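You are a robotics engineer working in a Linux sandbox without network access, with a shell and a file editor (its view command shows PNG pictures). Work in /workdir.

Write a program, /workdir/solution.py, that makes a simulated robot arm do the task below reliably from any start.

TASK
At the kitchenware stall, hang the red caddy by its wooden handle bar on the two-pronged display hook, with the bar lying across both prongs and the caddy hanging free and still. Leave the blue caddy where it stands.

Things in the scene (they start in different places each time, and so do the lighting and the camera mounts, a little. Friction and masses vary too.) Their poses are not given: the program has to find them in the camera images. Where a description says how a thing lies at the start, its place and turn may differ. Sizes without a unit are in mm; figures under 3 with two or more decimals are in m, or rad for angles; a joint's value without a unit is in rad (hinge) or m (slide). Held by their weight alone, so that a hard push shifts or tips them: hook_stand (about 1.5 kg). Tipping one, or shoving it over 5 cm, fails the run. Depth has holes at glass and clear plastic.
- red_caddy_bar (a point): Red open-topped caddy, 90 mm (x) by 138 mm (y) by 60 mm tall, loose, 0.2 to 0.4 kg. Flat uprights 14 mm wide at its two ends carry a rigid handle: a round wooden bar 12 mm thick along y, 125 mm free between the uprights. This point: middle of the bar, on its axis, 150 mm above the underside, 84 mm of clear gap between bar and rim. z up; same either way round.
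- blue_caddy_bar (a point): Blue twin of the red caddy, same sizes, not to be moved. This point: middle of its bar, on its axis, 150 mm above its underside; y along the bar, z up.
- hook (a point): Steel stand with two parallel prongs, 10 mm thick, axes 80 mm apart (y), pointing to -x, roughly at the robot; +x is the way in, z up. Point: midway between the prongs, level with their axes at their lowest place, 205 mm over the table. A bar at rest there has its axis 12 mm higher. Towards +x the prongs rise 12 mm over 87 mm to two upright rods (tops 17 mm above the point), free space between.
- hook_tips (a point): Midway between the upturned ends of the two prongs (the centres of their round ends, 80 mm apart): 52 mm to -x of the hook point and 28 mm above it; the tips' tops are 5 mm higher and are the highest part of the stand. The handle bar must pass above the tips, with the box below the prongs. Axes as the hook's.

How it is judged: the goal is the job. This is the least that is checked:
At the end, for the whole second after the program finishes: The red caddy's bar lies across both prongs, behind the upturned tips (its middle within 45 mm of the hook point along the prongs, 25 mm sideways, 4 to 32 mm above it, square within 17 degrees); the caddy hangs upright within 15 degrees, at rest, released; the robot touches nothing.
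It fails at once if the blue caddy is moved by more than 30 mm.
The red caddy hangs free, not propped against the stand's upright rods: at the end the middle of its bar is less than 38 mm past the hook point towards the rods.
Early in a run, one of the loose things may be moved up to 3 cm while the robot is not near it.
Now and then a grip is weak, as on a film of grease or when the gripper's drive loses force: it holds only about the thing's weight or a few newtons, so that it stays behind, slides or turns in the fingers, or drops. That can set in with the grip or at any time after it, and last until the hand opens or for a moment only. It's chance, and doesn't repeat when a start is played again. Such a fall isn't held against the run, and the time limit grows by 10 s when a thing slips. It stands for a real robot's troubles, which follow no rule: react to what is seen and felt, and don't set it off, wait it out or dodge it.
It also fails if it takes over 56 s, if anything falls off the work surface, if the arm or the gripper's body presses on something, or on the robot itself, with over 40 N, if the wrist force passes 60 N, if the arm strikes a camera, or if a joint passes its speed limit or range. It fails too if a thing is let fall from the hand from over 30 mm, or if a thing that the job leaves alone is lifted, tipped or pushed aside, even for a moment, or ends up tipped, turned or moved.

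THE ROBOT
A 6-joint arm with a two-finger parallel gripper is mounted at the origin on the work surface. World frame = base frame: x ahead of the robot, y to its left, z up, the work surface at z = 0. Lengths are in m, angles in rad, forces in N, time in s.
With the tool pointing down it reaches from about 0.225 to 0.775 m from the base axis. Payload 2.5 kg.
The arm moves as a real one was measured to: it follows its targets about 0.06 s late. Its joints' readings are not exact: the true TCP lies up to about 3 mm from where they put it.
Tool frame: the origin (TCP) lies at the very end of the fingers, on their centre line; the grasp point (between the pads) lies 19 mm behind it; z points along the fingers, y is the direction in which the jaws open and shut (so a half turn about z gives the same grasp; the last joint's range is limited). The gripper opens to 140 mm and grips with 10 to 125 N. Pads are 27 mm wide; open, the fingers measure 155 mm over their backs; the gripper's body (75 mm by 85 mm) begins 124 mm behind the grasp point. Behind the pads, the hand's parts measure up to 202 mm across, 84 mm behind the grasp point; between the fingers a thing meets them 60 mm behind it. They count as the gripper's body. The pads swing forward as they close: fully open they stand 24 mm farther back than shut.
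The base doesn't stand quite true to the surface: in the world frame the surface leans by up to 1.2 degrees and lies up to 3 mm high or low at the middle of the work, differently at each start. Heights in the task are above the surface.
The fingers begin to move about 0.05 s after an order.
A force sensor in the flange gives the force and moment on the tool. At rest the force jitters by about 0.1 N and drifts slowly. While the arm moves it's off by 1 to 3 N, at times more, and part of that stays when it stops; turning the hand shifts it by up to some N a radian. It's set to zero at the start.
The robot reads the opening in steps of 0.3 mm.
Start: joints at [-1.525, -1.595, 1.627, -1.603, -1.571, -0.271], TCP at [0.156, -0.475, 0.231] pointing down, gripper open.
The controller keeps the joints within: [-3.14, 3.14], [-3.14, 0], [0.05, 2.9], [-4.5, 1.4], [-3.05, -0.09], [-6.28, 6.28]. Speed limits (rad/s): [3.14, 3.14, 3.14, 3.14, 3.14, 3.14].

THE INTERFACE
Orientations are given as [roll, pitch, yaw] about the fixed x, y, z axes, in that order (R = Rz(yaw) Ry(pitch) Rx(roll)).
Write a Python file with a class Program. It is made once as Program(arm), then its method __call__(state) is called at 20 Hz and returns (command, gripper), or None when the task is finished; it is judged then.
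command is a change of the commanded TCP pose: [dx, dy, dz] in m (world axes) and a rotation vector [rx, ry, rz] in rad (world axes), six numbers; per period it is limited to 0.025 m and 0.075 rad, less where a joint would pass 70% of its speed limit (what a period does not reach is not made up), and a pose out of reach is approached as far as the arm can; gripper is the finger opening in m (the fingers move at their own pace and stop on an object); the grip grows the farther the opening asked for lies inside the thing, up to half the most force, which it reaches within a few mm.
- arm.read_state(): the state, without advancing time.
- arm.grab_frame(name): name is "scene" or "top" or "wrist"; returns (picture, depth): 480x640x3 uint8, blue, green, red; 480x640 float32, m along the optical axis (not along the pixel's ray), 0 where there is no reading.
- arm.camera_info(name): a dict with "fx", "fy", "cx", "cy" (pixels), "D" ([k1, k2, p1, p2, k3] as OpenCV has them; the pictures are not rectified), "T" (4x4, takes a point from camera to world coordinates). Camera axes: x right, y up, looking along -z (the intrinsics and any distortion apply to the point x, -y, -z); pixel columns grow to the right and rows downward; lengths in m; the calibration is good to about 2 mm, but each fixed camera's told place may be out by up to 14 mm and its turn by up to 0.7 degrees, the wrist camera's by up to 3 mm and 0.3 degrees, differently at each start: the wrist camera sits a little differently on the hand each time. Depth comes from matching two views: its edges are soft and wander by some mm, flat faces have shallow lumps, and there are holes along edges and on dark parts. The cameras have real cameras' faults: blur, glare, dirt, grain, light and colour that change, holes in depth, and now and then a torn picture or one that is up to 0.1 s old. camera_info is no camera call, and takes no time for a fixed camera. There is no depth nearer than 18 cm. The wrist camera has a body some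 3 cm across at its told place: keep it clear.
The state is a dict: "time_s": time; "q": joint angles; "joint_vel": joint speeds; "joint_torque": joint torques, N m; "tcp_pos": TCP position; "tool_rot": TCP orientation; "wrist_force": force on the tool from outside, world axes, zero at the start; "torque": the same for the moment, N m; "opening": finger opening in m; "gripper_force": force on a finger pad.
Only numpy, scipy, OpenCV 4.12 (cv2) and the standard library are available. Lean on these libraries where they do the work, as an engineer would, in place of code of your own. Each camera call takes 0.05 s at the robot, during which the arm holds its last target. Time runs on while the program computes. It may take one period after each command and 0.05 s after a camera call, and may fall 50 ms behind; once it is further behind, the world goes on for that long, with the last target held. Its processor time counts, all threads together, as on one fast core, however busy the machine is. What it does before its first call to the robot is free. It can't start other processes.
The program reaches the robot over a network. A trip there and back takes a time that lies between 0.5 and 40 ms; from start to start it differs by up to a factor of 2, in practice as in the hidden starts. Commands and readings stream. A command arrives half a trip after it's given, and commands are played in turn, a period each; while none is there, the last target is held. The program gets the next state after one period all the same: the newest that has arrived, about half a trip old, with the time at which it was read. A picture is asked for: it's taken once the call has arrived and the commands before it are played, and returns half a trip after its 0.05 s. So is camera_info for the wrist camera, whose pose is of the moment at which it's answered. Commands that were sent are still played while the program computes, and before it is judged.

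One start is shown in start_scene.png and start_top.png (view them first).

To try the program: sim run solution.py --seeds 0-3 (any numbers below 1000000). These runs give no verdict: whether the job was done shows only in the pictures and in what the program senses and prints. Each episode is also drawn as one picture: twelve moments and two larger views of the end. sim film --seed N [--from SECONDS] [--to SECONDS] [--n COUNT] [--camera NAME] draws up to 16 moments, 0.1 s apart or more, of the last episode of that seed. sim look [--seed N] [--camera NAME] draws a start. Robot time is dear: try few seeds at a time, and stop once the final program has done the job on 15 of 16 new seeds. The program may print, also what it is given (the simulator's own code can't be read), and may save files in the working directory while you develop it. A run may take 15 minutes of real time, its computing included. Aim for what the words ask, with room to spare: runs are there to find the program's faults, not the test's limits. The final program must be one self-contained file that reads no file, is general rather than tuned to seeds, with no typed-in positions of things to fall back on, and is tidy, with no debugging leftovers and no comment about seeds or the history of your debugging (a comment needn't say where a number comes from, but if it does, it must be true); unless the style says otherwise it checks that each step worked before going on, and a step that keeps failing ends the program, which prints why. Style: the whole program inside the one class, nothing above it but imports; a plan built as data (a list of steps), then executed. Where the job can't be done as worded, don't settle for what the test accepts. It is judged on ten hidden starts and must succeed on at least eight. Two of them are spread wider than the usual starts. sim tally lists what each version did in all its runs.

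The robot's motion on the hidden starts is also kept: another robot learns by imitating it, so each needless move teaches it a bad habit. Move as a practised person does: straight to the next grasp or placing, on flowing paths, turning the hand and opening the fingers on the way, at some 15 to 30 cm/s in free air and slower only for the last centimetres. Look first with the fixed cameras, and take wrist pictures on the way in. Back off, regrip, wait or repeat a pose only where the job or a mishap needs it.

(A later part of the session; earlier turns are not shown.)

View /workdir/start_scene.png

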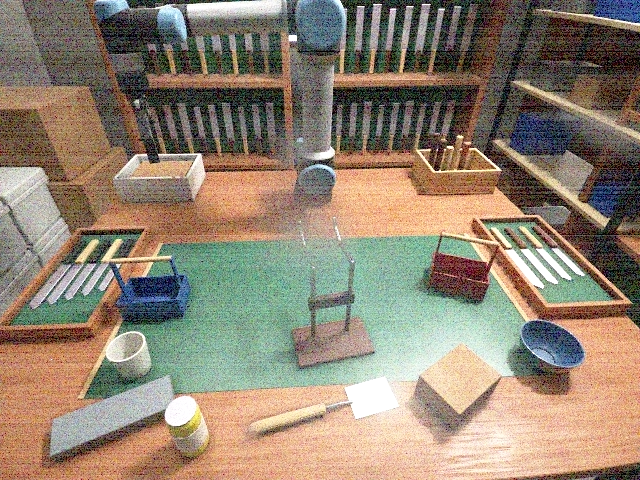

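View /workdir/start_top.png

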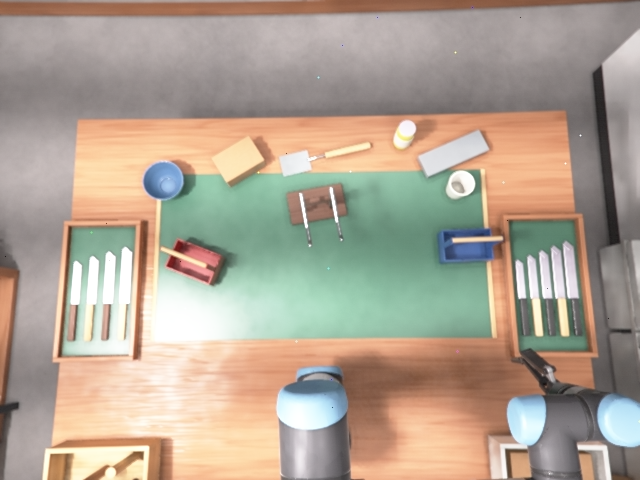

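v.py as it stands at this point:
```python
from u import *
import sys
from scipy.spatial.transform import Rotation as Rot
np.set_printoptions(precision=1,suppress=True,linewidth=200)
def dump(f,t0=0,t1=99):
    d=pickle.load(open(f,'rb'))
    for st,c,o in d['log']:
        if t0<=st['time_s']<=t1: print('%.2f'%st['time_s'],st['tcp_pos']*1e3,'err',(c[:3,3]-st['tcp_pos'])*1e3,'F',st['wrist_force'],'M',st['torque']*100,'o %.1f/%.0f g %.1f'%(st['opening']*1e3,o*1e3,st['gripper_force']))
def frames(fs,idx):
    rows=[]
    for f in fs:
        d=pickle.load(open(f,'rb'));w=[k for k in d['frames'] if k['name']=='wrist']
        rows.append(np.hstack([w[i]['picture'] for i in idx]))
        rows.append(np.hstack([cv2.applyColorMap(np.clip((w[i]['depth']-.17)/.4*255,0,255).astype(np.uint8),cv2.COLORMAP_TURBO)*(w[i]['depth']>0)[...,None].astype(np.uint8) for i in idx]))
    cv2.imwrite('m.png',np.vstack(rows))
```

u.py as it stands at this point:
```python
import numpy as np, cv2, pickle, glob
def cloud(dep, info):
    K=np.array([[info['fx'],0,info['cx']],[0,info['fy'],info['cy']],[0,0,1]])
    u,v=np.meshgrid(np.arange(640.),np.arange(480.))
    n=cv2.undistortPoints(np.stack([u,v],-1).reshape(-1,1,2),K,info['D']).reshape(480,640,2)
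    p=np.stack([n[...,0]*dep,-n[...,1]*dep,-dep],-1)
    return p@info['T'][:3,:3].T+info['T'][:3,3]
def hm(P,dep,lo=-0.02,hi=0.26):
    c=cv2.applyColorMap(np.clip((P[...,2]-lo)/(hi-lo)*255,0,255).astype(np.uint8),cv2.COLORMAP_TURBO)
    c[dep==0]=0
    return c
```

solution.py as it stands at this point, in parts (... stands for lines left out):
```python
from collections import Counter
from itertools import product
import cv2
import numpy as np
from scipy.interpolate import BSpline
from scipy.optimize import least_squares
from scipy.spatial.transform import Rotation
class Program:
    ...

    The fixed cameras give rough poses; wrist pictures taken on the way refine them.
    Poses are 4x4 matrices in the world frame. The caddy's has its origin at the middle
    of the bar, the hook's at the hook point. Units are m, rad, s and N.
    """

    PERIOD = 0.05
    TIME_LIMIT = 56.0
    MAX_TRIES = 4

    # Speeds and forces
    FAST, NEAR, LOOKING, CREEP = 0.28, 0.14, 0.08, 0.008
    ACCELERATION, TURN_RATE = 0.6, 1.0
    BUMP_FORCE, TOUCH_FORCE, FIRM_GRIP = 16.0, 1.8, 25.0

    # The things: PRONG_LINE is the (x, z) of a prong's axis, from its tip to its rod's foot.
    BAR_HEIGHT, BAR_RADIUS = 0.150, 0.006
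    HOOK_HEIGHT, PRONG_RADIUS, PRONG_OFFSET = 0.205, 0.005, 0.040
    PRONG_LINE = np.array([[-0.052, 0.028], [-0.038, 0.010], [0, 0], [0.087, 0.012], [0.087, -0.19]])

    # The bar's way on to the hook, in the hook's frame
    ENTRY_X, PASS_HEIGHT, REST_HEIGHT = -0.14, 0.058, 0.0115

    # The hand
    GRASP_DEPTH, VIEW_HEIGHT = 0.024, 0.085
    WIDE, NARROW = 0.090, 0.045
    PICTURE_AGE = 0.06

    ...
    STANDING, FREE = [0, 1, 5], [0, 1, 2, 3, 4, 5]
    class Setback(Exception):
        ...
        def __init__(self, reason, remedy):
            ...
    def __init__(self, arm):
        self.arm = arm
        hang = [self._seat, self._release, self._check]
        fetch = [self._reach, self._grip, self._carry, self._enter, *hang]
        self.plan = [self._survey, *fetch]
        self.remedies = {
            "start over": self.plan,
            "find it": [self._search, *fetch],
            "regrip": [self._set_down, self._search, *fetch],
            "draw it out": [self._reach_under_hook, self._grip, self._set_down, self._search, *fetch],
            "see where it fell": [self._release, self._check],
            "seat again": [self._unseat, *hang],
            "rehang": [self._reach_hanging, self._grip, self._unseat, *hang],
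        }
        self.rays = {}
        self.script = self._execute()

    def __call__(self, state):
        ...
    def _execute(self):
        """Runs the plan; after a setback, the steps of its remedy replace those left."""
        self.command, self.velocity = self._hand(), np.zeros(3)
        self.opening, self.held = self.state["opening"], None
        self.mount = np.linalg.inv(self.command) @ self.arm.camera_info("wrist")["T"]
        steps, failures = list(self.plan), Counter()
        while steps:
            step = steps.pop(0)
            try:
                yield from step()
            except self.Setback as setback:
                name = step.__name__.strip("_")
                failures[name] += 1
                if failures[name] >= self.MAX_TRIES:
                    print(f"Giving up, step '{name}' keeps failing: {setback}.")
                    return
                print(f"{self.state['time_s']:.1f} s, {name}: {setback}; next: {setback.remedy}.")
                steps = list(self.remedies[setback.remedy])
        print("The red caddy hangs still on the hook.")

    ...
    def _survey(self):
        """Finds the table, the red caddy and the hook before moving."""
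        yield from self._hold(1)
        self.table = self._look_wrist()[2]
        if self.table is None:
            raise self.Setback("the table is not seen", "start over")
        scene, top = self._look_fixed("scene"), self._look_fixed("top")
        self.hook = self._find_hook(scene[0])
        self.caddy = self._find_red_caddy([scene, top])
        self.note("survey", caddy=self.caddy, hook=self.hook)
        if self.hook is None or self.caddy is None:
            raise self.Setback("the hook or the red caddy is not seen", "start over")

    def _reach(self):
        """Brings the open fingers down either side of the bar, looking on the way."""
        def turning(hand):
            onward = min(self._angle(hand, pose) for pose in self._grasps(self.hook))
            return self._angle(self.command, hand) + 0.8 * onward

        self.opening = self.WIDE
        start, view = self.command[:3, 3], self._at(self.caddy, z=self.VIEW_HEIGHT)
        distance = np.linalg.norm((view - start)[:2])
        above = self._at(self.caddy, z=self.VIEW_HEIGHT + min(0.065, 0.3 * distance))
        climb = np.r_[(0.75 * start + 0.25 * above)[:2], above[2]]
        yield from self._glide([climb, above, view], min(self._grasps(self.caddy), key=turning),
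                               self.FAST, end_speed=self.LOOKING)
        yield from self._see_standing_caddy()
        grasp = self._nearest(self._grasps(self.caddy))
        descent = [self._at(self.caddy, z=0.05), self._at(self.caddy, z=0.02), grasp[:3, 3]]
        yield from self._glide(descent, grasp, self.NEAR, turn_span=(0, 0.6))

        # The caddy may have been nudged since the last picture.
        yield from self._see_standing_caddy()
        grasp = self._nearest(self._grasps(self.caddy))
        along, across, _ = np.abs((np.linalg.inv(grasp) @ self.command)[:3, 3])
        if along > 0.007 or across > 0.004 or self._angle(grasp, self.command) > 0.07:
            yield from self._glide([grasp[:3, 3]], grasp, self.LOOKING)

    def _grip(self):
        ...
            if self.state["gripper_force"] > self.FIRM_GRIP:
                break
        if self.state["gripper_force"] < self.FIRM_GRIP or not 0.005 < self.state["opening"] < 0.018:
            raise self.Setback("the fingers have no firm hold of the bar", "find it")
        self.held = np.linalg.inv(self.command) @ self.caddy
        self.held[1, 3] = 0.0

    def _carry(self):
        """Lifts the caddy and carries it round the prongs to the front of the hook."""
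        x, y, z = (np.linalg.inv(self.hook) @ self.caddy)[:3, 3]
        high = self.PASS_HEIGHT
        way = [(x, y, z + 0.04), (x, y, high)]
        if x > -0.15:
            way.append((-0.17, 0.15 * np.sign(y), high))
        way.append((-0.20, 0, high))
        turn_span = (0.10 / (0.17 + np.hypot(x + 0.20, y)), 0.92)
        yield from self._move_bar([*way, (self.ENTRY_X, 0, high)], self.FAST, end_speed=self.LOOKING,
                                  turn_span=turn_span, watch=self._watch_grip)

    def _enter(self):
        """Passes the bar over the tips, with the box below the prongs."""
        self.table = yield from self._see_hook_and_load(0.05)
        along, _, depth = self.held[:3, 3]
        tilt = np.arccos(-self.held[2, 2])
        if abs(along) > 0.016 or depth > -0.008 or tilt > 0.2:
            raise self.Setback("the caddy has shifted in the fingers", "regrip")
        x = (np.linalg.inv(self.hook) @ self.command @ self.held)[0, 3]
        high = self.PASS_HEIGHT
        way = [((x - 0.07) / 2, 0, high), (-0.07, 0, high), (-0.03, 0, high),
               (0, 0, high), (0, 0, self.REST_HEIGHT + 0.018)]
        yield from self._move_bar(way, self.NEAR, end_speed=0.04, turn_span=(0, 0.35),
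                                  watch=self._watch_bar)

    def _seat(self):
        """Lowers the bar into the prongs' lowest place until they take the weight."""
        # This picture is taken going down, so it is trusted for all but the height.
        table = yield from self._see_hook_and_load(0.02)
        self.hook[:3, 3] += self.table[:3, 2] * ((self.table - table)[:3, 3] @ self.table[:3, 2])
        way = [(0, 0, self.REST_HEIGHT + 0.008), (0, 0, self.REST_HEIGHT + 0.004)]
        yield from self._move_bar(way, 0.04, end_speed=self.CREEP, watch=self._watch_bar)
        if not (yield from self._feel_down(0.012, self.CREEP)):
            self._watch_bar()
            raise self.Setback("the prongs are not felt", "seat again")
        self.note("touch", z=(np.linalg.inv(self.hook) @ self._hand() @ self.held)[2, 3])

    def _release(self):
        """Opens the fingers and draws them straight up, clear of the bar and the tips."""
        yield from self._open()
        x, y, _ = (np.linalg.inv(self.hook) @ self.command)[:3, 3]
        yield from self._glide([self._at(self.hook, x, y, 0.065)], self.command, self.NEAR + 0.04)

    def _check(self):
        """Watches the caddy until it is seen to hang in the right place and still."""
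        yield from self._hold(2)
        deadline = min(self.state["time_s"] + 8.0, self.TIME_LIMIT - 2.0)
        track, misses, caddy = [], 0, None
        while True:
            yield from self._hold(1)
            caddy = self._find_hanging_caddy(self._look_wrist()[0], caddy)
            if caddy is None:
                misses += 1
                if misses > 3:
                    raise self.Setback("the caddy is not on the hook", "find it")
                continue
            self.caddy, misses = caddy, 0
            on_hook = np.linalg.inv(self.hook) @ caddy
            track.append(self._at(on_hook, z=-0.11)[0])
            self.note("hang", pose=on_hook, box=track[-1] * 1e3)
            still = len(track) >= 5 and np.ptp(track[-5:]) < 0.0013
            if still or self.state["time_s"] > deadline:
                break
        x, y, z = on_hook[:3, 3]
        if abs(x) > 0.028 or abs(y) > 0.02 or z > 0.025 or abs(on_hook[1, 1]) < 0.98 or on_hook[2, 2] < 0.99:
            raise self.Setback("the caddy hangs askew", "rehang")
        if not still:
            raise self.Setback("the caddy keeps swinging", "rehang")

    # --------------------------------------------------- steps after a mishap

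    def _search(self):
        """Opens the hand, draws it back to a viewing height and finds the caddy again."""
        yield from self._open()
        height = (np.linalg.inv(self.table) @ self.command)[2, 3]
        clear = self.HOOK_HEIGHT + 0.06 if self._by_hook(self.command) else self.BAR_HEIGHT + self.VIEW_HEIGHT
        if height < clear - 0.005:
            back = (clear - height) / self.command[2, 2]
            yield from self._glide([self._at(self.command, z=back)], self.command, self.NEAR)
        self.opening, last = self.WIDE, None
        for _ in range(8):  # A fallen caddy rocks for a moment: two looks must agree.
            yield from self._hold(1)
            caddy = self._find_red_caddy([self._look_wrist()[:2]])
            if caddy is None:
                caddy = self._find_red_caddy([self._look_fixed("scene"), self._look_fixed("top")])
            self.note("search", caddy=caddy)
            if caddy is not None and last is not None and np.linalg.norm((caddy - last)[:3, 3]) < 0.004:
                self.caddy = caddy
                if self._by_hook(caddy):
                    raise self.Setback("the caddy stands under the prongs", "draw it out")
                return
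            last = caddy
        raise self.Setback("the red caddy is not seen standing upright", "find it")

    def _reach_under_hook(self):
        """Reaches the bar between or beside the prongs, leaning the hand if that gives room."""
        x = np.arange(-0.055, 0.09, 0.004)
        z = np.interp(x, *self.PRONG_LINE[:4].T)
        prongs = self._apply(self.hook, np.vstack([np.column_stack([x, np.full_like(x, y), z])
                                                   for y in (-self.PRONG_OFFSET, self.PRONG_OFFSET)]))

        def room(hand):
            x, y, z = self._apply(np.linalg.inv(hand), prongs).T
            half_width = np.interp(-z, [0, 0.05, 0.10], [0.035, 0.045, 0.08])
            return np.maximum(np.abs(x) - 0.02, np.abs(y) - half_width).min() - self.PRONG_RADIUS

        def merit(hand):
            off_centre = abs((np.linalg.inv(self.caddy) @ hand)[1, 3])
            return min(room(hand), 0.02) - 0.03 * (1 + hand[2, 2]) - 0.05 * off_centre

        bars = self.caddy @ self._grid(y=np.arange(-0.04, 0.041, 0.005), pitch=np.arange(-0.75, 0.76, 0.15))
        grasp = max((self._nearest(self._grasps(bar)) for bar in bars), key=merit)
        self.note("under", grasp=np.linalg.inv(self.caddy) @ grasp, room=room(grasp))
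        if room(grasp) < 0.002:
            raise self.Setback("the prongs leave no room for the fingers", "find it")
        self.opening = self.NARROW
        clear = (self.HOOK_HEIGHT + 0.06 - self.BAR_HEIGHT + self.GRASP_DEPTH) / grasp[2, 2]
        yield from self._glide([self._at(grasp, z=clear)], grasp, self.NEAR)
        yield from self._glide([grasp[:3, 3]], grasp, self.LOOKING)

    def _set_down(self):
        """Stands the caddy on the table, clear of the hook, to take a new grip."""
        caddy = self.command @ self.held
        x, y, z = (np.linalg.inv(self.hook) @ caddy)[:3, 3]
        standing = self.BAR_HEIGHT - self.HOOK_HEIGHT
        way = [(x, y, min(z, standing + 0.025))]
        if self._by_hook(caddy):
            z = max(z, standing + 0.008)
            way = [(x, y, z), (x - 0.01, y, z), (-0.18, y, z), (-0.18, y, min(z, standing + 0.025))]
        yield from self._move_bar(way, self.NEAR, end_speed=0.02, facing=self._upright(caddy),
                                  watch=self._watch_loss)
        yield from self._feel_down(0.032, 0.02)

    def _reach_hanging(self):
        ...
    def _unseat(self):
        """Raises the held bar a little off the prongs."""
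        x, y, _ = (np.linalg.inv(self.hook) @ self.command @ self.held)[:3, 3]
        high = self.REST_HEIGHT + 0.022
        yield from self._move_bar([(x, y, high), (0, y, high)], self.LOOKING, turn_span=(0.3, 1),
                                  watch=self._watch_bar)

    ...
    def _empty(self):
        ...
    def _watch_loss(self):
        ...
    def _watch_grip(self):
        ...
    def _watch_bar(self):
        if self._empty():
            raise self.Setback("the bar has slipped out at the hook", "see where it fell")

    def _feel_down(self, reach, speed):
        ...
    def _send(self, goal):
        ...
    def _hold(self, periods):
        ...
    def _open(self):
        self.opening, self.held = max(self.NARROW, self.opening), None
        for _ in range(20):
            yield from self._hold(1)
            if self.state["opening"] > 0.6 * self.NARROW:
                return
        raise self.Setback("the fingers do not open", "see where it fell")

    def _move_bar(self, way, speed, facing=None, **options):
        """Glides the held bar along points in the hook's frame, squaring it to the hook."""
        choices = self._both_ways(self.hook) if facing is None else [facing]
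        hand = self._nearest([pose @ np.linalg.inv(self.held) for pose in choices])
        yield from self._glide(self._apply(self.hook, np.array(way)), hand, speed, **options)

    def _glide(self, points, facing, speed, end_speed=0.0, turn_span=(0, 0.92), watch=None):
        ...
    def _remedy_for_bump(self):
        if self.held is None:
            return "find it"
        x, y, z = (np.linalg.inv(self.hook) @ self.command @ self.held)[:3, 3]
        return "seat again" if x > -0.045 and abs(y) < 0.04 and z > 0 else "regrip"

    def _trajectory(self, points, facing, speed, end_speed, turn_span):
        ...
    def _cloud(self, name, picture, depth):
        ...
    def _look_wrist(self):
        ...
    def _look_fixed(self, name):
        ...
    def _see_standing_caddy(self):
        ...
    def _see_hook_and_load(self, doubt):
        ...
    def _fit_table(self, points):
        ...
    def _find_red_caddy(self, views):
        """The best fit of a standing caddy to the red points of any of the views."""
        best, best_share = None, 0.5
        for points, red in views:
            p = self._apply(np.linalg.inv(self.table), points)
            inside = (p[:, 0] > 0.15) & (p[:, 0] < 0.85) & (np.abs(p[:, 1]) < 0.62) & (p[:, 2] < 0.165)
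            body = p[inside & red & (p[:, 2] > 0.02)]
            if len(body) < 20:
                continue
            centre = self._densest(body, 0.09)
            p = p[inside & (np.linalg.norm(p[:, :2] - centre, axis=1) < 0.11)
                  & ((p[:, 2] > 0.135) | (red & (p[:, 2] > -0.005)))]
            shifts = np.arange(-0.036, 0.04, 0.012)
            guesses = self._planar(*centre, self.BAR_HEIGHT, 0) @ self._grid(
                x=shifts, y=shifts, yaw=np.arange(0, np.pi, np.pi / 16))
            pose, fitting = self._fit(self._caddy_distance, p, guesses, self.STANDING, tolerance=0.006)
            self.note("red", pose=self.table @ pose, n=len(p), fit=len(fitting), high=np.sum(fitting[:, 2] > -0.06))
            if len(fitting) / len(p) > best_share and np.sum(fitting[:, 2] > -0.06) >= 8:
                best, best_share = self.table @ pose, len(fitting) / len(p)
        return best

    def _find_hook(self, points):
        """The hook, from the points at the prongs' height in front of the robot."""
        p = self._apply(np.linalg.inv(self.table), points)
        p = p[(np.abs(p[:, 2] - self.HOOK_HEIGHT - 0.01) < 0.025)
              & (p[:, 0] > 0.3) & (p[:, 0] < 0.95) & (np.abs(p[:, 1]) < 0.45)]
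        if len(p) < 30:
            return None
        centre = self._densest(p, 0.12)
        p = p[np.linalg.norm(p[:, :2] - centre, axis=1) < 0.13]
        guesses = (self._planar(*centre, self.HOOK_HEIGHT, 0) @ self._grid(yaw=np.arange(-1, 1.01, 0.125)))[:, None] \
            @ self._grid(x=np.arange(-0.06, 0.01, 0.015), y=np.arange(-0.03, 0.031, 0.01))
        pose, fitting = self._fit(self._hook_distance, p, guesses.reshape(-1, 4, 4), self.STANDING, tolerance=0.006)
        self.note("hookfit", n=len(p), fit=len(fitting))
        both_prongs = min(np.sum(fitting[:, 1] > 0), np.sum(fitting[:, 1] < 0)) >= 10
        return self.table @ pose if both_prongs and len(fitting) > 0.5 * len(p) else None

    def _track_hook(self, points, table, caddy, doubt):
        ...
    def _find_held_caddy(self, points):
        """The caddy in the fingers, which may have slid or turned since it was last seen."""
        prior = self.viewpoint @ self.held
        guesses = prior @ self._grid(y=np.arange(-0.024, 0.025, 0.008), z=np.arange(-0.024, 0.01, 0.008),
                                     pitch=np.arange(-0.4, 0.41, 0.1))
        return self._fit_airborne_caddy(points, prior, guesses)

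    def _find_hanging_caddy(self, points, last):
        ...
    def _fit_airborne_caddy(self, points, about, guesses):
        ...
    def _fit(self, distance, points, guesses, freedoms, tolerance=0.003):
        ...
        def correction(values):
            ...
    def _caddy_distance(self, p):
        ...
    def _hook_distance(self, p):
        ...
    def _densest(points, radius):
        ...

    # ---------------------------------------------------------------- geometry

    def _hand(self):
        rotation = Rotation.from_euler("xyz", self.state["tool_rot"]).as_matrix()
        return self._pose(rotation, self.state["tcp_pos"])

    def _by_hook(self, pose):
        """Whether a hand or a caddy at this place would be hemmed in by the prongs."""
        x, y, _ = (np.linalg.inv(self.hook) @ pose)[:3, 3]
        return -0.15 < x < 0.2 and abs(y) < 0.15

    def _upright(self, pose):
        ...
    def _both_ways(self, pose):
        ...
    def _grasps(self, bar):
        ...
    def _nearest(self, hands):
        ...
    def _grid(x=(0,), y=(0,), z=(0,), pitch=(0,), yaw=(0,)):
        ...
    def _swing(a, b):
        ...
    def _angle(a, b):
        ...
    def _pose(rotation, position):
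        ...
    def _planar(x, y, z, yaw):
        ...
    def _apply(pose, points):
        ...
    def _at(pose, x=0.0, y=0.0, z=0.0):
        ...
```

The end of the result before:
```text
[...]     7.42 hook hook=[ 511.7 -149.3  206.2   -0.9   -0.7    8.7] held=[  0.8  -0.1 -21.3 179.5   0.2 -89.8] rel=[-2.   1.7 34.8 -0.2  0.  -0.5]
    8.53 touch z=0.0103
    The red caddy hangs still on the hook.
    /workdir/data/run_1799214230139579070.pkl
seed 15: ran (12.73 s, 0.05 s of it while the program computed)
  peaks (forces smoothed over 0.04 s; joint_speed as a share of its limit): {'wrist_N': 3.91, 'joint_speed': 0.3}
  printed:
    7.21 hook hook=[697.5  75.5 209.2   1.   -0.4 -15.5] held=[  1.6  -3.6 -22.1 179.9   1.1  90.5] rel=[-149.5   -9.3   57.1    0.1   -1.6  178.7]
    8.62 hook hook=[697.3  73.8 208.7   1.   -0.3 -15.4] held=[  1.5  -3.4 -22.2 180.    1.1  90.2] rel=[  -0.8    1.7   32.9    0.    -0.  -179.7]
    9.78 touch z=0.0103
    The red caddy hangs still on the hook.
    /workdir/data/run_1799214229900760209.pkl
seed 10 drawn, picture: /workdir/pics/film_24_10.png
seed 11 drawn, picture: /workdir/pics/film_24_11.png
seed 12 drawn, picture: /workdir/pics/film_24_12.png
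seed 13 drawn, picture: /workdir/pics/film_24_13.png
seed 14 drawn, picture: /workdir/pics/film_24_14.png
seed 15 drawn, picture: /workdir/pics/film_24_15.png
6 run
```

```bash
cd /workdir; python3 -c "
from v import *
d=pickle.load(open('data/run_1799214196441087677.pkl','rb'))
for n in d['notes']:
    if n[0]=='red' and n[1]>15: print(n[1],n[2]['pose'][:3,3]*1e3,n[2]['n'],n[2]['fit'],n[2]['high'])
dump('data/run_1799214196441087677.pkl',12.9,15.3)
"; cat > pl.py <<'E'
from u import *
import sys
rows=[]
for f in sys.argv[1:]:
    d=pickle.load(open(f,'rb'));t=np.array([l[0]['time_s'] for l in d['log']]);P=np.array([l[0]['tcp_pos'] for l in d['log']])
    v=np.linalg.norm(np.diff(P,axis=0),axis=1)/np.diff(t);I=np.full((330,1700,3),255,np.uint8)
    for k in range(14): cv2.line(I,(k*90,0),(k*90,330),(220,)*3)
    for k in range(4): cv2.line(I,(0,320-k*100),(1200,320-k*100),(220,)*3)
    cv2.polylines(I,[np.int32(np.c_[t[1:]*90,320-v*1000])],False,(0,0,200));cv2.polylines(I,[np.int32(np.c_[t*90,320-P[:,2]*1000])],False,(200,0,0))
    cv2.polylines(I,[np.int32(np.c_[1450-P[:,1]*450,380-P[:,0]*450])],False,(0,0,0))
    h=[n for n in d['notes'] if n[0]=='hook'][-1][2]['hook']
    for y in(-.04,.04):
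        q=np.array([[-.057,y,0,1],[.087,y,0,1]])@h.T;cv2.polylines(I,[np.int32(np.c_[1450-q[:,1]*450,380-q[:,0]*450])],False,(0,150,0))
    rows.append(I)
cv2.imwrite('m.png',np.vstack(rows))
E
python3 pl.py data/run_1799214216651767953.pkl data/run_1799214214331126203.pkl data/run_1799214216019503651.pkl data/run_1799214230139579070.pkl
```

View /workdir/m.png

```text
15.975 [395.9  61.  151.1] 1908 1877 673
16.1083 [666.   12.5 151.7] 1631 459 36
16.1083 [405.1  58.2 151.1] 205 174 11
16.3917 [396.   62.1 151.1] 2356 2307 677
16.525 [396.1  61.8 151.1] 2342 2290 655
12.94 [506.1  43.8 127.4] err [ 0. -0.  0.] F [ 1.2 -0.1  0.5] M [-0.  -9.8 -1.9] o 16.3/0 g 0.0
12.99 [506.3  43.7 127.6] err [-0.2  0.   0.5] F [1.8 0.5 1.2] M [  4.4 -33.8  -3.5] o 8.8/0 g 61.1
13.04 [506.3  43.8 127.6] err [-0.4  0.   2.6] F [1.9 0.1 1.1] M [ -3.1 -37.7  -4. ] o 8.8/0 g 61.0
13.09 [506.   43.8 127.8] err [-1.   0.1  5.4] F [ 1.3  0.4 -3.4] M [-2.9 -9.5 -3.1] o 8.8/0 g 60.8
13.14 [505.6  43.8 129. ] err [-2.4  0.2  5.9] F [ 1.6  0.1 -4. ] M [ -7.8 -16.7  -4.2] o 8.8/0 g 60.8
13.19 [505.   43.8 131.5] err [-4.5  0.5  3.9] F [ 1.7  0.3 -3.6] M [ -4.4 -16.7  -5.9] o 8.8/0 g 60.8
13.24 [503.8  43.9 133.9] err [-7.4  0.9  1.5] F [ 2.4 -0.1 -2.5] M [ -8.3 -21.9  -4.4] o 8.8/0 g 60.8
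13.29 [501.5  44.2 135. ] err [-10.6   1.3   0.4] F [ 2.3  0.2 -2.7] M [ -8.4 -28.5  -5.4] o 8.8/0 g 60.8
13.34 [498.   44.6 135.2] err [-13.8   1.7   0.1] F [ 3.   0.2 -2.7] M [-10.9 -33.2  -5.9] o 8.8/0 g 60.8
13.39 [493.1  45.2 135.1] err [-15.6   1.9   0.2] F [ 1.7 -0.3 -2.4] M [-10.5 -27.5  -4.3] o 8.8/0 g 60.8
13.44 [486.9  46.  135.1] err [-16.1   2.    0.2] F [ 2.4  0.3 -2.2] M [ -6.7 -17.8  -4.8] o 8.8/0 g 60.8
13.49 [480.2  46.9 135. ] err [-16.2   2.    0.2] F [ 1.9 -0.6 -2.1] M [-4.5 -9.2 -3.2] o 8.8/0 g 60.8
13.54 [473.4  47.7 135. ] err [-16.1   2.    0.2] F [ 1.1 -0.5 -1.9] M [-7.  -9.9 -5.1] o 8.8/0 g 60.8
13.59 [466.6  48.5 135. ] err [-16.1   2.    0.2] F [ 1.3  0.7 -1.9] M [ -5.2 -15.4  -6.2] o 8.8/0 g 60.8
13.64 [459.9  49.4 135. ] err [-16.1   2.    0.2] F [ 1.3  0.4 -3. ] M [ -6.  -12.3  -4.6] o 8.8/0 g 60.8
13.69 [453.1  50.2 135. ] err [-16.1   2.    0.2] F [ 1.4 -0.9 -3.8] M [-7.2 -8.7 -6.4] o 8.8/0 g 60.8
13.74 [446.3  51.  135. ] err [-16.1   2.    0.2] F [ 2.7 -1.6 -2.7] M [ -8.7 -10.   -6.2] o 8.8/0 g 60.8
13.79 [439.6  51.9 135. ] err [-16.1   2.    0.2] F [ 1.4 -0.4 -2.9] M [ -2.5 -12.1  -2.4] o 8.8/0 g 60.8
13.84 [432.8  52.7 135. ] err [-16.1   2.    0.2] F [ 1.7 -0.9 -2.1] M [ -8.2 -13.6  -7.4] o 8.8/0 g 60.8
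13.89 [426.1  53.5 135. ] err [-16.1   2.    0.2] F [ 1.7  0.1 -2.6] M [ -4.5 -12.4  -3.5] o 8.8/0 g 60.8
13.94 [419.3  54.4 134.9] err [-15.2   1.9   0.1] F [ 2.  -0.5 -2.9] M [ -7.7 -11.   -4.6] o 8.8/0 g 60.8
13.99 [412.6  55.2 134.9] err [-13.    1.6   0.2] F [ 1.6 -0.7 -2.1] M [-5.4 -6.5 -5. ] o 8.8/0 g 60.8
14.04 [406.3  56.  134.9] err [-9.8  1.2  0.2] F [ 0.7  0.1 -4.1] M [-6.7 10.1 -4. ] o 8.8/0 g 60.8
14.09 [401.2  56.6 134.9] err [-6.4  0.8  0.2] F [-0.4 -0.  -2.6] M [-2.3 12.5 -3.9] o 8.8/0 g 60.8
14.14 [397.6  57.1 134.9] err [-2.7  0.3 -0.9] F [-0.7  0.2 -2.4] M [-4.9 11.8 -3.4] o 8.8/0 g 60.8
14.19 [395.3  57.3 134.9] err [-0.5  0.  -1.8] F [ 0.1  0.6 -2.1] M [-3.8 16.5 -3.9] o 8.8/0 g 60.8
14.24 [394.7  57.4 134.5] err [ 0.1 -0.  -2.4] F [ 1.8  0.2 -2.7] M [-3.5 -2.3 -4.9] o 8.8/0 g 60.8
14.29 [394.6  57.4 133.4] err [ 0.2 -0.  -2.4] F [ 2.  -0.2 -3.2] M [-6.3 -8.5 -4.1] o 8.8/0 g 60.8
14.34 [394.6  57.4 132.4] err [ 0.2 -0.  -2.3] F [ 1.5 -0.3 -3.3] M [-6.1 -6.7 -2.8] o 8.8/0 g 60.8
14.39 [394.6  57.4 131.3] err [ 0.2 -0.  -2.3] F [ 1.7 -0.4 -3.1] M [-5.5 -7.7 -3.7] o 8.8/0 g 60.8
14.44 [394.7  57.4 130.3] err [ 0.2 -0.  -2.2] F [ 1.6 -0.3 -2.9] M [-6.7 -6.5 -2.1] o 8.8/0 g 60.8
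14.49 [394.7  57.5 129.3] err [ 0.2 -0.  -2.2] F [ 1.4 -0.2 -2.6] M [-6.4 -9.4 -4.3] o 8.8/0 g 60.8
14.54 [394.7  57.5 128.3] err [ 0.2 -0.  -2.2] F [ 1.2 -0.3 -1.8] M [-5.  -7.4 -2. ] o 8.8/0 g 60.8
14.59 [395.1  57.4 127.9] err [-0.3  0.1 -1.8] F [-4.3  0.5 23.2] M [ 27.7 181.    2.8] o 8.8/45 g 63.6
14.64 [395.7  57.3 127.8] err [-0.9  0.2 -1.7] F [-6.8  0.5 36.4] M [ 42.4 263.6   5.7] o 8.8/45 g 64.9
14.69 [395.9  57.2 127.6] err [-1.   0.2 -1.5] F [ 2.7 -1.1  2.6] M [-13.6 -28.1  -4.6] o 13.1/45 g 0.0
14.74 [395.   57.4 126.5] err [-0.2  0.  -0.4] F [ 1.2  0.1 -0.1] M [-4.9 -5.8 -3.7] o 25.1/45 g 0.0
14.79 [394.9  57.5 126.2] err [-0.  -0.   0.6] F [ 1.  -0.7  0.5] M [-4.9 -8.3 -5.8] o 37.4/45 g 0.0
14.84 [394.8  57.5 126.1] err [ 0.  -0.   2.8] F [ 1.3 -0.5  0.5] M [ -3.  -10.3  -3. ] o 44.6/45 g 0.0
14.89 [394.8  57.5 126.5] err [ 0.1 -0.1  5.9] F [ 1.1 -0.7  0. ] M [ -1.3 -10.8  -3.9] o 44.9/45 g 0.0
14.94 [394.7  57.4 128. ] err [ 0.1 -0.1  9.4] F [ 0.9 -0.6 -1. ] M [-4.6 -8.4 -5.2] o 45.1/45 g 0.0
14.99 [394.6  57.4 130.8] err [ 0.1 -0.2 12.9] F [ 1.8  0.4 -0.7] M [-6.3 -6.7 -3.9] o 45.1/45 g 0.0
15.04 [394.6  57.4 135.2] err [ 0.1 -0.2 15.3] F [ 1.6  1.3 -0.8] M [ -3.7 -10.6  -2.6] o 45.1/45 g 0.0
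15.09 [394.6  57.3 140.9] err [ 0.1 -0.2 16.4] F [ 1.1  1.5 -1.1] M [-4.5 -4.2 -2.8] o 45.1/45 g 0.0
15.14 [394.7  57.2 147.5] err [ 0.  -0.2 16.6] F [ 1.6  0.4 -0.9] M [-4.2 -7.7 -3.6] o 45.1/45 g 0.0
15.19 [394.7  57.1 154.4] err [-0.  -0.2 16.5] F [-0.6 -0.   0.4] M [-4.8 -7.3 -2.3] o 45.1/45 g 0.0
15.24 [394.7  57.  161.2] err [-0.1 -0.2 16.4] F [ 0.3 -0.2  0.2] M [-2.2 -7.5 -2.4] o 45.1/45 g 0.0
15.29 [394.7  56.9 168.1] err [-0.1 -0.2 16.4] F [ 0.5 -1.2 -1.4] M [-5.4 -8.9 -4.7] o 45.1/45 g 0.0
```

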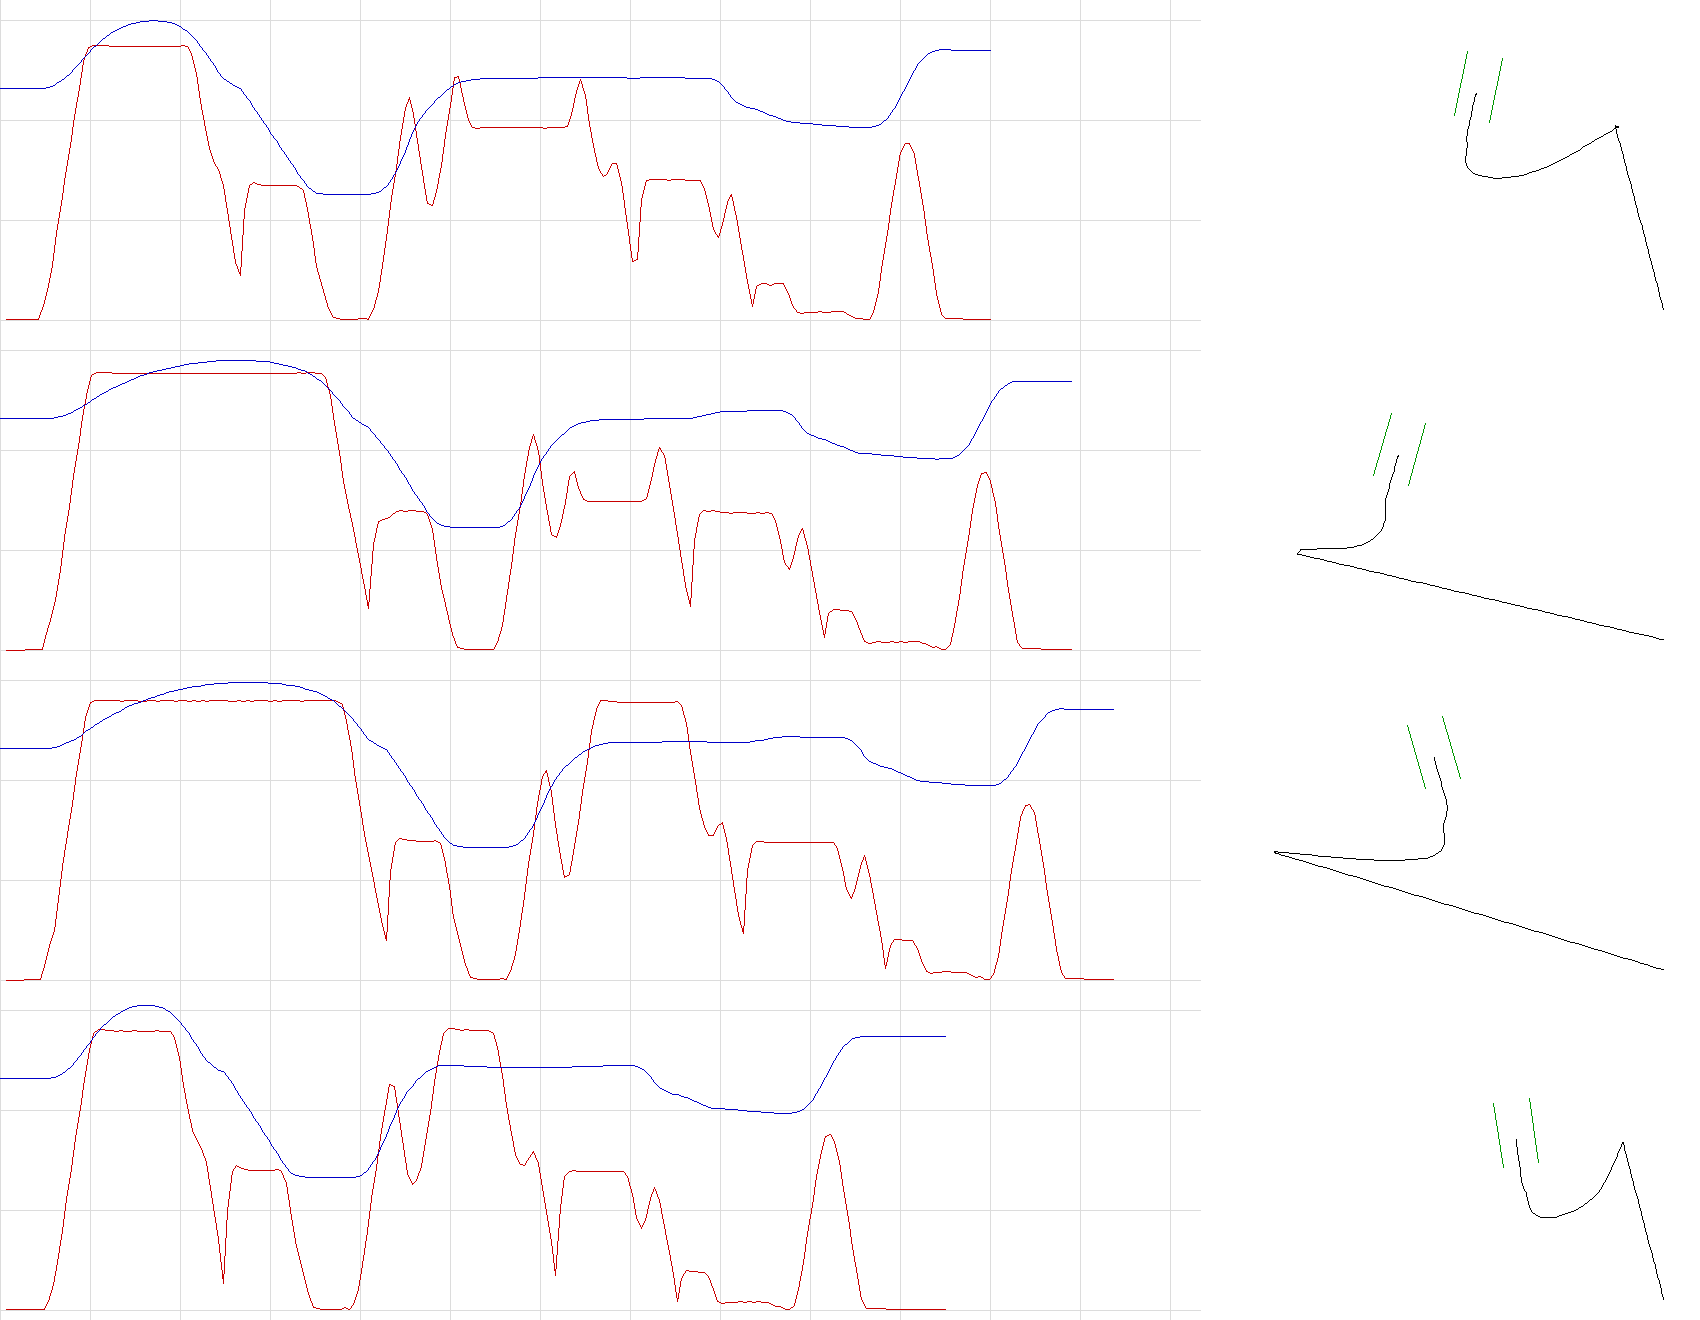

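```bash
cd /workdir; python3 - <<'E'
s=open('solution.py').read()
def rep(a,b):
    global s
    assert s.count(a)==1,a
    s=s.replace(a,b)
def cut(a,b,new):
    global s
    i=s.index(a);j=s.index(b,i);s=s[:i]+new+s[j:]
rep("    TIME_LIMIT = 56.0\n","")
cut("        hang = [self._seat","        self.rays = {}",'''        finish = [self._seat, self._release, self._check]
        deliver = [self._centre, self._grip, self._carry, self._enter, *finish]
        self.plan = [self._survey, self._reach, *deliver]
        self.remedies = {
            "start over": self.plan,
            "find it": [self._search, self._reach, *deliver],
            "close again": [self._loosen, *deliver],
            "regrip": [self._set_down, self._loosen, *deliver],
            "draw it out": [self._reach_under_hook, self._grip, self._set_down, self._loosen, *deliver],
            "let go and look": [self._release, self._check],
            "seat again": [self._unseat, *finish],
            "rehang": [self._reach_hanging, self._grip, self._unseat, *finish],
        }
''')
s=s.replace('"see where it fell"','"let go and look"')
rep('''        print("The red caddy hangs still on the hook.")
''','''        x, y, z = 1000 * self._on_hook(self.caddy)
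        print(f"The red caddy hangs still, its bar at ({x:.0f}, {y:.0f}, {z:.0f}) mm from the hook point.")
''')
cut("        self.hook = self._find_hook(scene[0])","    def _reach(self)",'''        self.hook = self._find_hook(scene[0])
        if self.hook is None:
            raise self.Setback("the hook is not seen", "start over")
        self.caddy = self._find_red_caddy([scene, top])
        self.note("survey", caddy=self.caddy, hook=self.hook)
        if self.caddy is None:
            raise self.Setback("the red caddy is not seen", "start over")

''')
cut("        # The caddy may have been nudged","    def _carry",'''    def _centre(self):
        """Looks again before closing, and follows the caddy if it is no longer between the pads."""
        yield from self._see_standing_caddy()
        grasp = self._nearest(self._grasps(self.caddy))
        offset = np.abs((np.linalg.inv(grasp) @ self.command)[:3, 3])
        if np.any(offset > (0.007, 0.004, 0.012)) or self._angle(grasp, self.command) > 0.07:
            self.note("centre", offset=offset)
            yield from self._glide([grasp[:3, 3]], grasp, self.LOOKING)

    def _grip(self):
        """Closes on the bar and checks by the opening and the pad force that it is held."""
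        self.opening = 0.0
        for _ in range(16):
            yield from self._hold(1)
            if self.state["gripper_force"] > self.FIRM_GRIP:
                break
        if self.state["gripper_force"] < self.FIRM_GRIP or self._empty() or self.state["opening"] > 0.018:
            remedy = "let go and look" if self._by_hook(self.command) else "close again"
            raise self.Setback("the fingers have no firm hold of the bar", remedy)
        self.held = np.linalg.inv(self.command) @ self.caddy
        self.held[1, 3] = 0.0

''')
rep("x, y, z = (np.linalg.inv(self.hook) @ self.caddy)[:3, 3]","x, y, z = self._on_hook(self.caddy)")
rep("way = [(x, y, z + 0.04), (x, y, high)]","way = [(x, y, z + 0.005), (x, y, high)]")
rep("x = (np.linalg.inv(self.hook) @ self.command @ self.held)[0, 3]","x = self._on_hook(self.command @ self.held)[0]")
rep("(0, 0, self.REST_HEIGHT + 0.018)]","(0, 0, self.HOVER_HEIGHT)]")
rep("end_speed=0.04, turn_span=(0, 0.35)","end_speed=self.SLOW, turn_span=(0, 0.35)")
rep("self._move_bar(way, 0.04, end_speed","self._move_bar(way, self.SLOW, end_speed")
rep("FAST, NEAR, LOOKING, CREEP = 0.28, 0.14, 0.08, 0.008","FAST, NEAR, LOOKING, SLOW, CREEP = 0.28, 0.15, 0.08, 0.05, 0.008")
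rep("ENTRY_X, PASS_HEIGHT, REST_HEIGHT = -0.14, 0.058, 0.0115","ENTRY_X = -0.14\n    PASS_HEIGHT, HOVER_HEIGHT, REST_HEIGHT = 0.058, 0.034, 0.011")
cut("    def _release","    # --------------------------------------------------- steps after",'''    def _release(self):
        """Opens the fingers and draws them up, clear of the bar and the tips."""
        yield from self._open(self.NARROW)
        yield from self._withdraw(self.HOOK_HEIGHT + 0.065)

    def _check(self):
        """Watches the caddy until it is seen to hang in the right place and still."""
        yield from self._hold(2)
        deadline = self.state["time_s"] + 8.0
        sway, misses, caddy, still = [], 0, None, False
        while not still and (caddy is None or self.state["time_s"] < deadline):
            yield from self._hold(1)
            points, _, table = self._look_wrist()
            caddy = self._find_hanging_caddy(points, caddy)
            if caddy is None:
                misses += 1
                if misses > 3:
                    raise self.Setback("the caddy is not on the hook", "find it")
                continue
            if not sway and table is not None:
                hook = self._track_hook(points, table, caddy, 0.02)
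                self.hook = self.hook if hook is None else hook
            self.caddy, misses = caddy, 0
            sway.append(self._at(caddy, z=-0.11) @ self.hook[:3, 0])
            self.note("hang", pose=np.linalg.inv(self.hook) @ caddy, box=(sway[-1] - sway[0]) * 1e3)
            still = len(sway) >= 5 and np.ptp(sway[-5:]) < 0.0013
        if not still:
            raise self.Setback("the caddy keeps swinging", "rehang")
        x, y, z = self._on_hook(caddy)
        askew = min(self._angle(caddy, pose) for pose in self._both_ways(self.hook))
        if abs(x) > 0.028 or abs(y) > 0.02 or not 0.006 < z < 0.025 or askew > 0.17:
            raise self.Setback("the caddy hangs askew", "rehang")

''')
cut('''        yield from self._open()
        height =''',"        self.opening, last =",'''        yield from self._open(max(self.NARROW, self.opening))
        by_hook = self._by_hook(self.command)
        yield from self._withdraw(self.HOOK_HEIGHT + 0.06 if by_hook else self.BAR_HEIGHT + self.VIEW_HEIGHT)
''')
rep("    def _reach_under_hook",'''    def _loosen(self):
        """Opens the hand where it is, around the standing caddy's bar."""
        yield from self._open(self.WIDE)

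    def _reach_under_hook''')
rep("x, y, z = (np.linalg.inv(self.hook) @ caddy)[:3, 3]","x, y, z = self._on_hook(caddy)")
rep('''end_speed=0.02, facing''','''end_speed=0.012, facing''')
rep('''        yield from self._feel_down(0.032, 0.02)
''','''        yield from self._feel_down(0.032, 0.012)
        self.caddy = self.command @ self.held
''')
cut("        x, y, _ = (np.linalg.inv(self.hook) @ self.command @ self.held)[:3, 3]","        yield from self._move_bar([(x, y, high)",'''        x, y, _ = self._on_hook(self.command @ self.held)
        high = self.HOVER_HEIGHT
''')
cut("    def _open","    def _move_bar",'''    def _open(self, opening):
        self.opening, self.held = opening, None
        for _ in range(20):
            yield from self._hold(1)
            if self.state["opening"] > 0.6 * opening:
                return
        raise self.Setback("the fingers do not open", "let go and look")

    def _withdraw(self, height):
        """Draws the hand back along its fingers until they are at height over the table."""
        rise = height - (np.linalg.inv(self.table) @ self.command)[2, 3]
        if rise > 0.005:
            yield from self._glide([self._at(self.command, z=rise / self.command[2, 2])], self.command, self.FAST)

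''')
rep("x, y, z = (np.linalg.inv(self.hook) @ self.command @ self.held)[:3, 3]","x, y, z = self._on_hook(self.command @ self.held)")
rep("x, y, _ = (np.linalg.inv(self.hook) @ pose)[:3, 3]","x, y, _ = self._on_hook(pose)")
rep("    def _by_hook",'''    def _on_hook(self, pose):
        """The position of pose in the hook's frame."""
        return (np.linalg.inv(self.hook) @ pose)[:3, 3]

    def _by_hook''')
rep("best, best_share = None, 0.5","best, best_share = None, 0.6")
rep('''            body = p[inside & red & (p[:, 2] > 0.02)]
''','''            body = p[inside & red & (p[:, 2] > 0.02)]
            body = body[self._hook_distance(self._apply(np.linalg.inv(self.hook) @ self.table, body)) > 0.015]
''')
rep(" and np.sum(fitting[:, 2] > -0.06) >= 8:",":")
cut("        guesses = (self._planar(*centre, self.HOOK_HEIGHT","        self.note(\"hookfit\"",'''        turns = self._planar(*centre, self.HOOK_HEIGHT, 0) @ self._grid(yaw=np.arange(-1, 1.01, 0.125))
        shifts = self._grid(x=np.arange(-0.06, 0.01, 0.015), y=np.arange(-0.03, 0.031, 0.01))
        guesses = (turns[:, None] @ shifts).reshape(-1, 4, 4)
        pose, fitting = self._fit(self._hook_distance, p, guesses, self.STANDING, tolerance=0.006)
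''')
rep('''        return self._fit_airborne_caddy(points, prior, guesses)
''','''        caddy = self._fit_airborne_caddy(points, prior, guesses)
        between_pads = caddy is not None and abs((np.linalg.inv(self.viewpoint) @ caddy)[1, 3]) < 0.008
        return caddy if between_pads else None
''')
rep('''            if len(fitting) / len(p) > best_share:''','''            if len(fitting) > best_share * len(p):''')
open('solution.py','w').write(s)
E
cp solution.py src.py
cat > fault2.py <<'E'

_Dev=Program
class Program(_Dev):
    n=0
    def __call__(s,st):
        if s.n==1:
            st=dict(st,gripper_force=3.)
            if s.opening>0.02: s.n=2
        r=super().__call__(st)
        if s.n==0 and s.held is not None:
            x,y,z=(np.linalg.inv(s.hook)@s.command@s.held)[:3,3]
            if abs(y)<0.2 and z>0.04: s.n=1;print('WEAK',st['time_s'],x,y,z)
        return r
E
cat > mk.sh <<'E'
grep -v "self.note(" src.py > solution.py
cat src.py devtail.py > dev.py
mk(){ (cat dev.py; sed "s/COND/$2/" fault.py) > $1; }
mk f1.py "abs(y)<0.2 and z>0.04"; mk f2.py "abs(y)<0.03 and x>-0.075"; mk f3.py "abs(y)<0.03 and x>-0.025"
cat dev.py fault2.py > f4.py
sed 's/"time_s"\] + 8.0/"time_s"] + 1.0/' f3.py > f5.py
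E
bash mk.sh; F=" air \| track \|hookfit\| red pose\|standing pose\|survey c\|drawn"
sim run f4.py --seeds 20 | grep -v "$F"; sim run f2.py --seeds 21 | grep -v "$F"; sim run f5.py --seeds 22 | grep -v "$F"
```

```text
seed 20: ran (17.78 s, 0.05 s of it while the program computed)
  peaks (forces smoothed over 0.04 s; joint_speed as a share of its limit): {'wrist_N': 4.76, 'joint_speed': 0.33}
  printed:
    WEAK 7.1917 -0.1777141037182745 0.19618506883187323 0.057989281765951896
    7.2 s, carry: the grip has gone weak; next: regrip.
    12.36 hook hook=[566.2  26.2 209.7  -0.8  -1.1   1.3] held=[  0.7  -0.1 -29.4 178.9  -0.1 -90.1] rel=[-147.8   -0.9   57.1   -0.2    1.6   -1.3]
    13.69 hook hook=[566.8  24.4 209.3  -0.8  -1.    1.3] held=[  0.7  -0.1 -29.4 179.   -0.2 -90.1] rel=[-1.   1.9 37.7  0.1  0.1 -0.1]
    14.74 touch z=0.0105
    15.97 hang pose=[ 1.2  0.3 10.4 -0.1  0.2  0.5] box=0.0
    16.1 hang pose=[ 1.1  0.2 10.3 -0.1  0.1  0.5] box=-0.0335
    16.23 hang pose=[ 1.2  0.1 10.5 -0.1  0.2  0.4] box=-0.0387
    16.35 hang pose=[ 1.2  0.5 10.3 -0.1  0.3  0.4] box=-0.117
    16.48 hang pose=[ 1.   0.4 10.4 -0.   0.2  0.5] box=-0.1772
    The red caddy hangs still, its bar at (1, 0, 10) mm from the hook point.
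    /workdir/data/run_1799214341249552162.pkl
1 run
seed 21: ran (23.17 s, 0.05 s of it while the program computed)
  peaks (forces smoothed over 0.04 s; joint_speed as a share of its limit): {'wrist_N': 11.69, 'joint_speed': 0.49}
  printed:
    7.46 hook hook=[714.9  64.9 201.3  -0.9   0.7 -13.4] held=[   1.3    0.   -26.8 -179.    -0.    90. ] rel=[-174.2  -23.3   55.5    1.3   -0.2 -179.7]
    DROP 8.1083 -0.07300067095079144 -3.3393426912553537e-17 0.05799999999999995
    8.3 s, enter: the bar has slipped out at the hook; next: let go and look.
    9.6 s, check: the caddy is not on the hook; next: find it.
    9.81 search caddy=[686.1  92.6 146.4  -0.8   0.9  -1.6]
    9.94 search caddy=[686.4 107.2 146.2  -0.8   0.9  -1.6]
    10.07 search caddy=[686.7 107.9 146.2  -0.8   0.9  -2.2]
    10.1 s, search: the caddy stands under the prongs; next: draw it out.
    10.07 under grasp=[  0.  40. -24. 180.   0. -90.] room=0.0077
    15.35 centre offset=[0. 0. 0.]
    17.93 hook hook=[723.5  62.2 201.   -0.9   0.7 -13.8] held=[  1.1   0.2 -22.8 179.   -0.2 -90. ] rel=[-155.2   -1.6   56.7   -1.     0.2    0.4]
    19.31 hook hook=[713.5  62.9 201.5  -1.    0.8 -13.6] held=[  1.    0.1 -22.9 179.1  -0.2 -90. ] rel=[ 9.7  1.7 36.7  0.1  0.1 -0.2]
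    20.16 touch z=0.0125
    21.34 hang pose=[ 0.6 -1.1 11.7  0.   0.  -0.1] box=0.0
    21.48 hang pose=[ 0.6 -1.2 11.8  0.1 -0.1  0.2] box=0.1674
    21.6 hang pose=[ 0.7 -0.8 11.7 -0.1 -0.1 -0. ] box=0.3665
    21.73 hang pose=[ 0.7 -1.3 11.9  0.1  0.1 -0.1] box=-0.0136
    21.86 hang pose=[ 0.7 -0.9 11.9 -0.  -0.1  0.2] box=0.3358
    The red caddy hangs still, its bar at (1, -1, 12) mm from the hook point.
    /workdir/data/run_1799214369130125994.pkl
1 run
seed 22: stopped at 26.90 s: the force at the wrist passed 60 N (26.9 s, 0.05 s of it while the program computed)
  peaks (forces smoothed over 0.04 s; joint_speed as a share of its limit): {'wrist_N': 61.39, 'joint_speed': 0.3}
  printed:
    9.29 hook hook=[ 636.8 -189.8  203.7   -0.8    0.4    6.2] held=[  27.1   -0.   -22.2 -179.6    0.2  -90.7] rel=[-161.7  -23.1   54.5    0.5   -0.1   -0.7]
    9.3 s, enter: the caddy has shifted in the fingers; next: regrip.
    12.62 centre offset=[0.1 0.  0. ]
    15.9 s, enter: the hook or the held caddy is not seen; next: regrip.
    19.46 centre offset=[0. 0. 0.]
    21.0 s, grip: the fingers have no firm hold of the bar; next: close again.
    21.39 centre offset=[0. 0. 0.]
    22.4 s, grip: the fingers have no firm hold of the bar; next: close again.
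    22.82 centre offset=[0.1 0.  0. ]
    25.76 hook hook=[ 631.7 -190.4  203.6   -0.8    0.4    5.8] held=[  22.7   -0.   -22.4 -180.    -0.5  -90. ] rel=[-141.   -24.    56.2    0.     0.5    0.5]
    25.8 s, enter: the caddy has shifted in the fingers; next: regrip.
1 run
```

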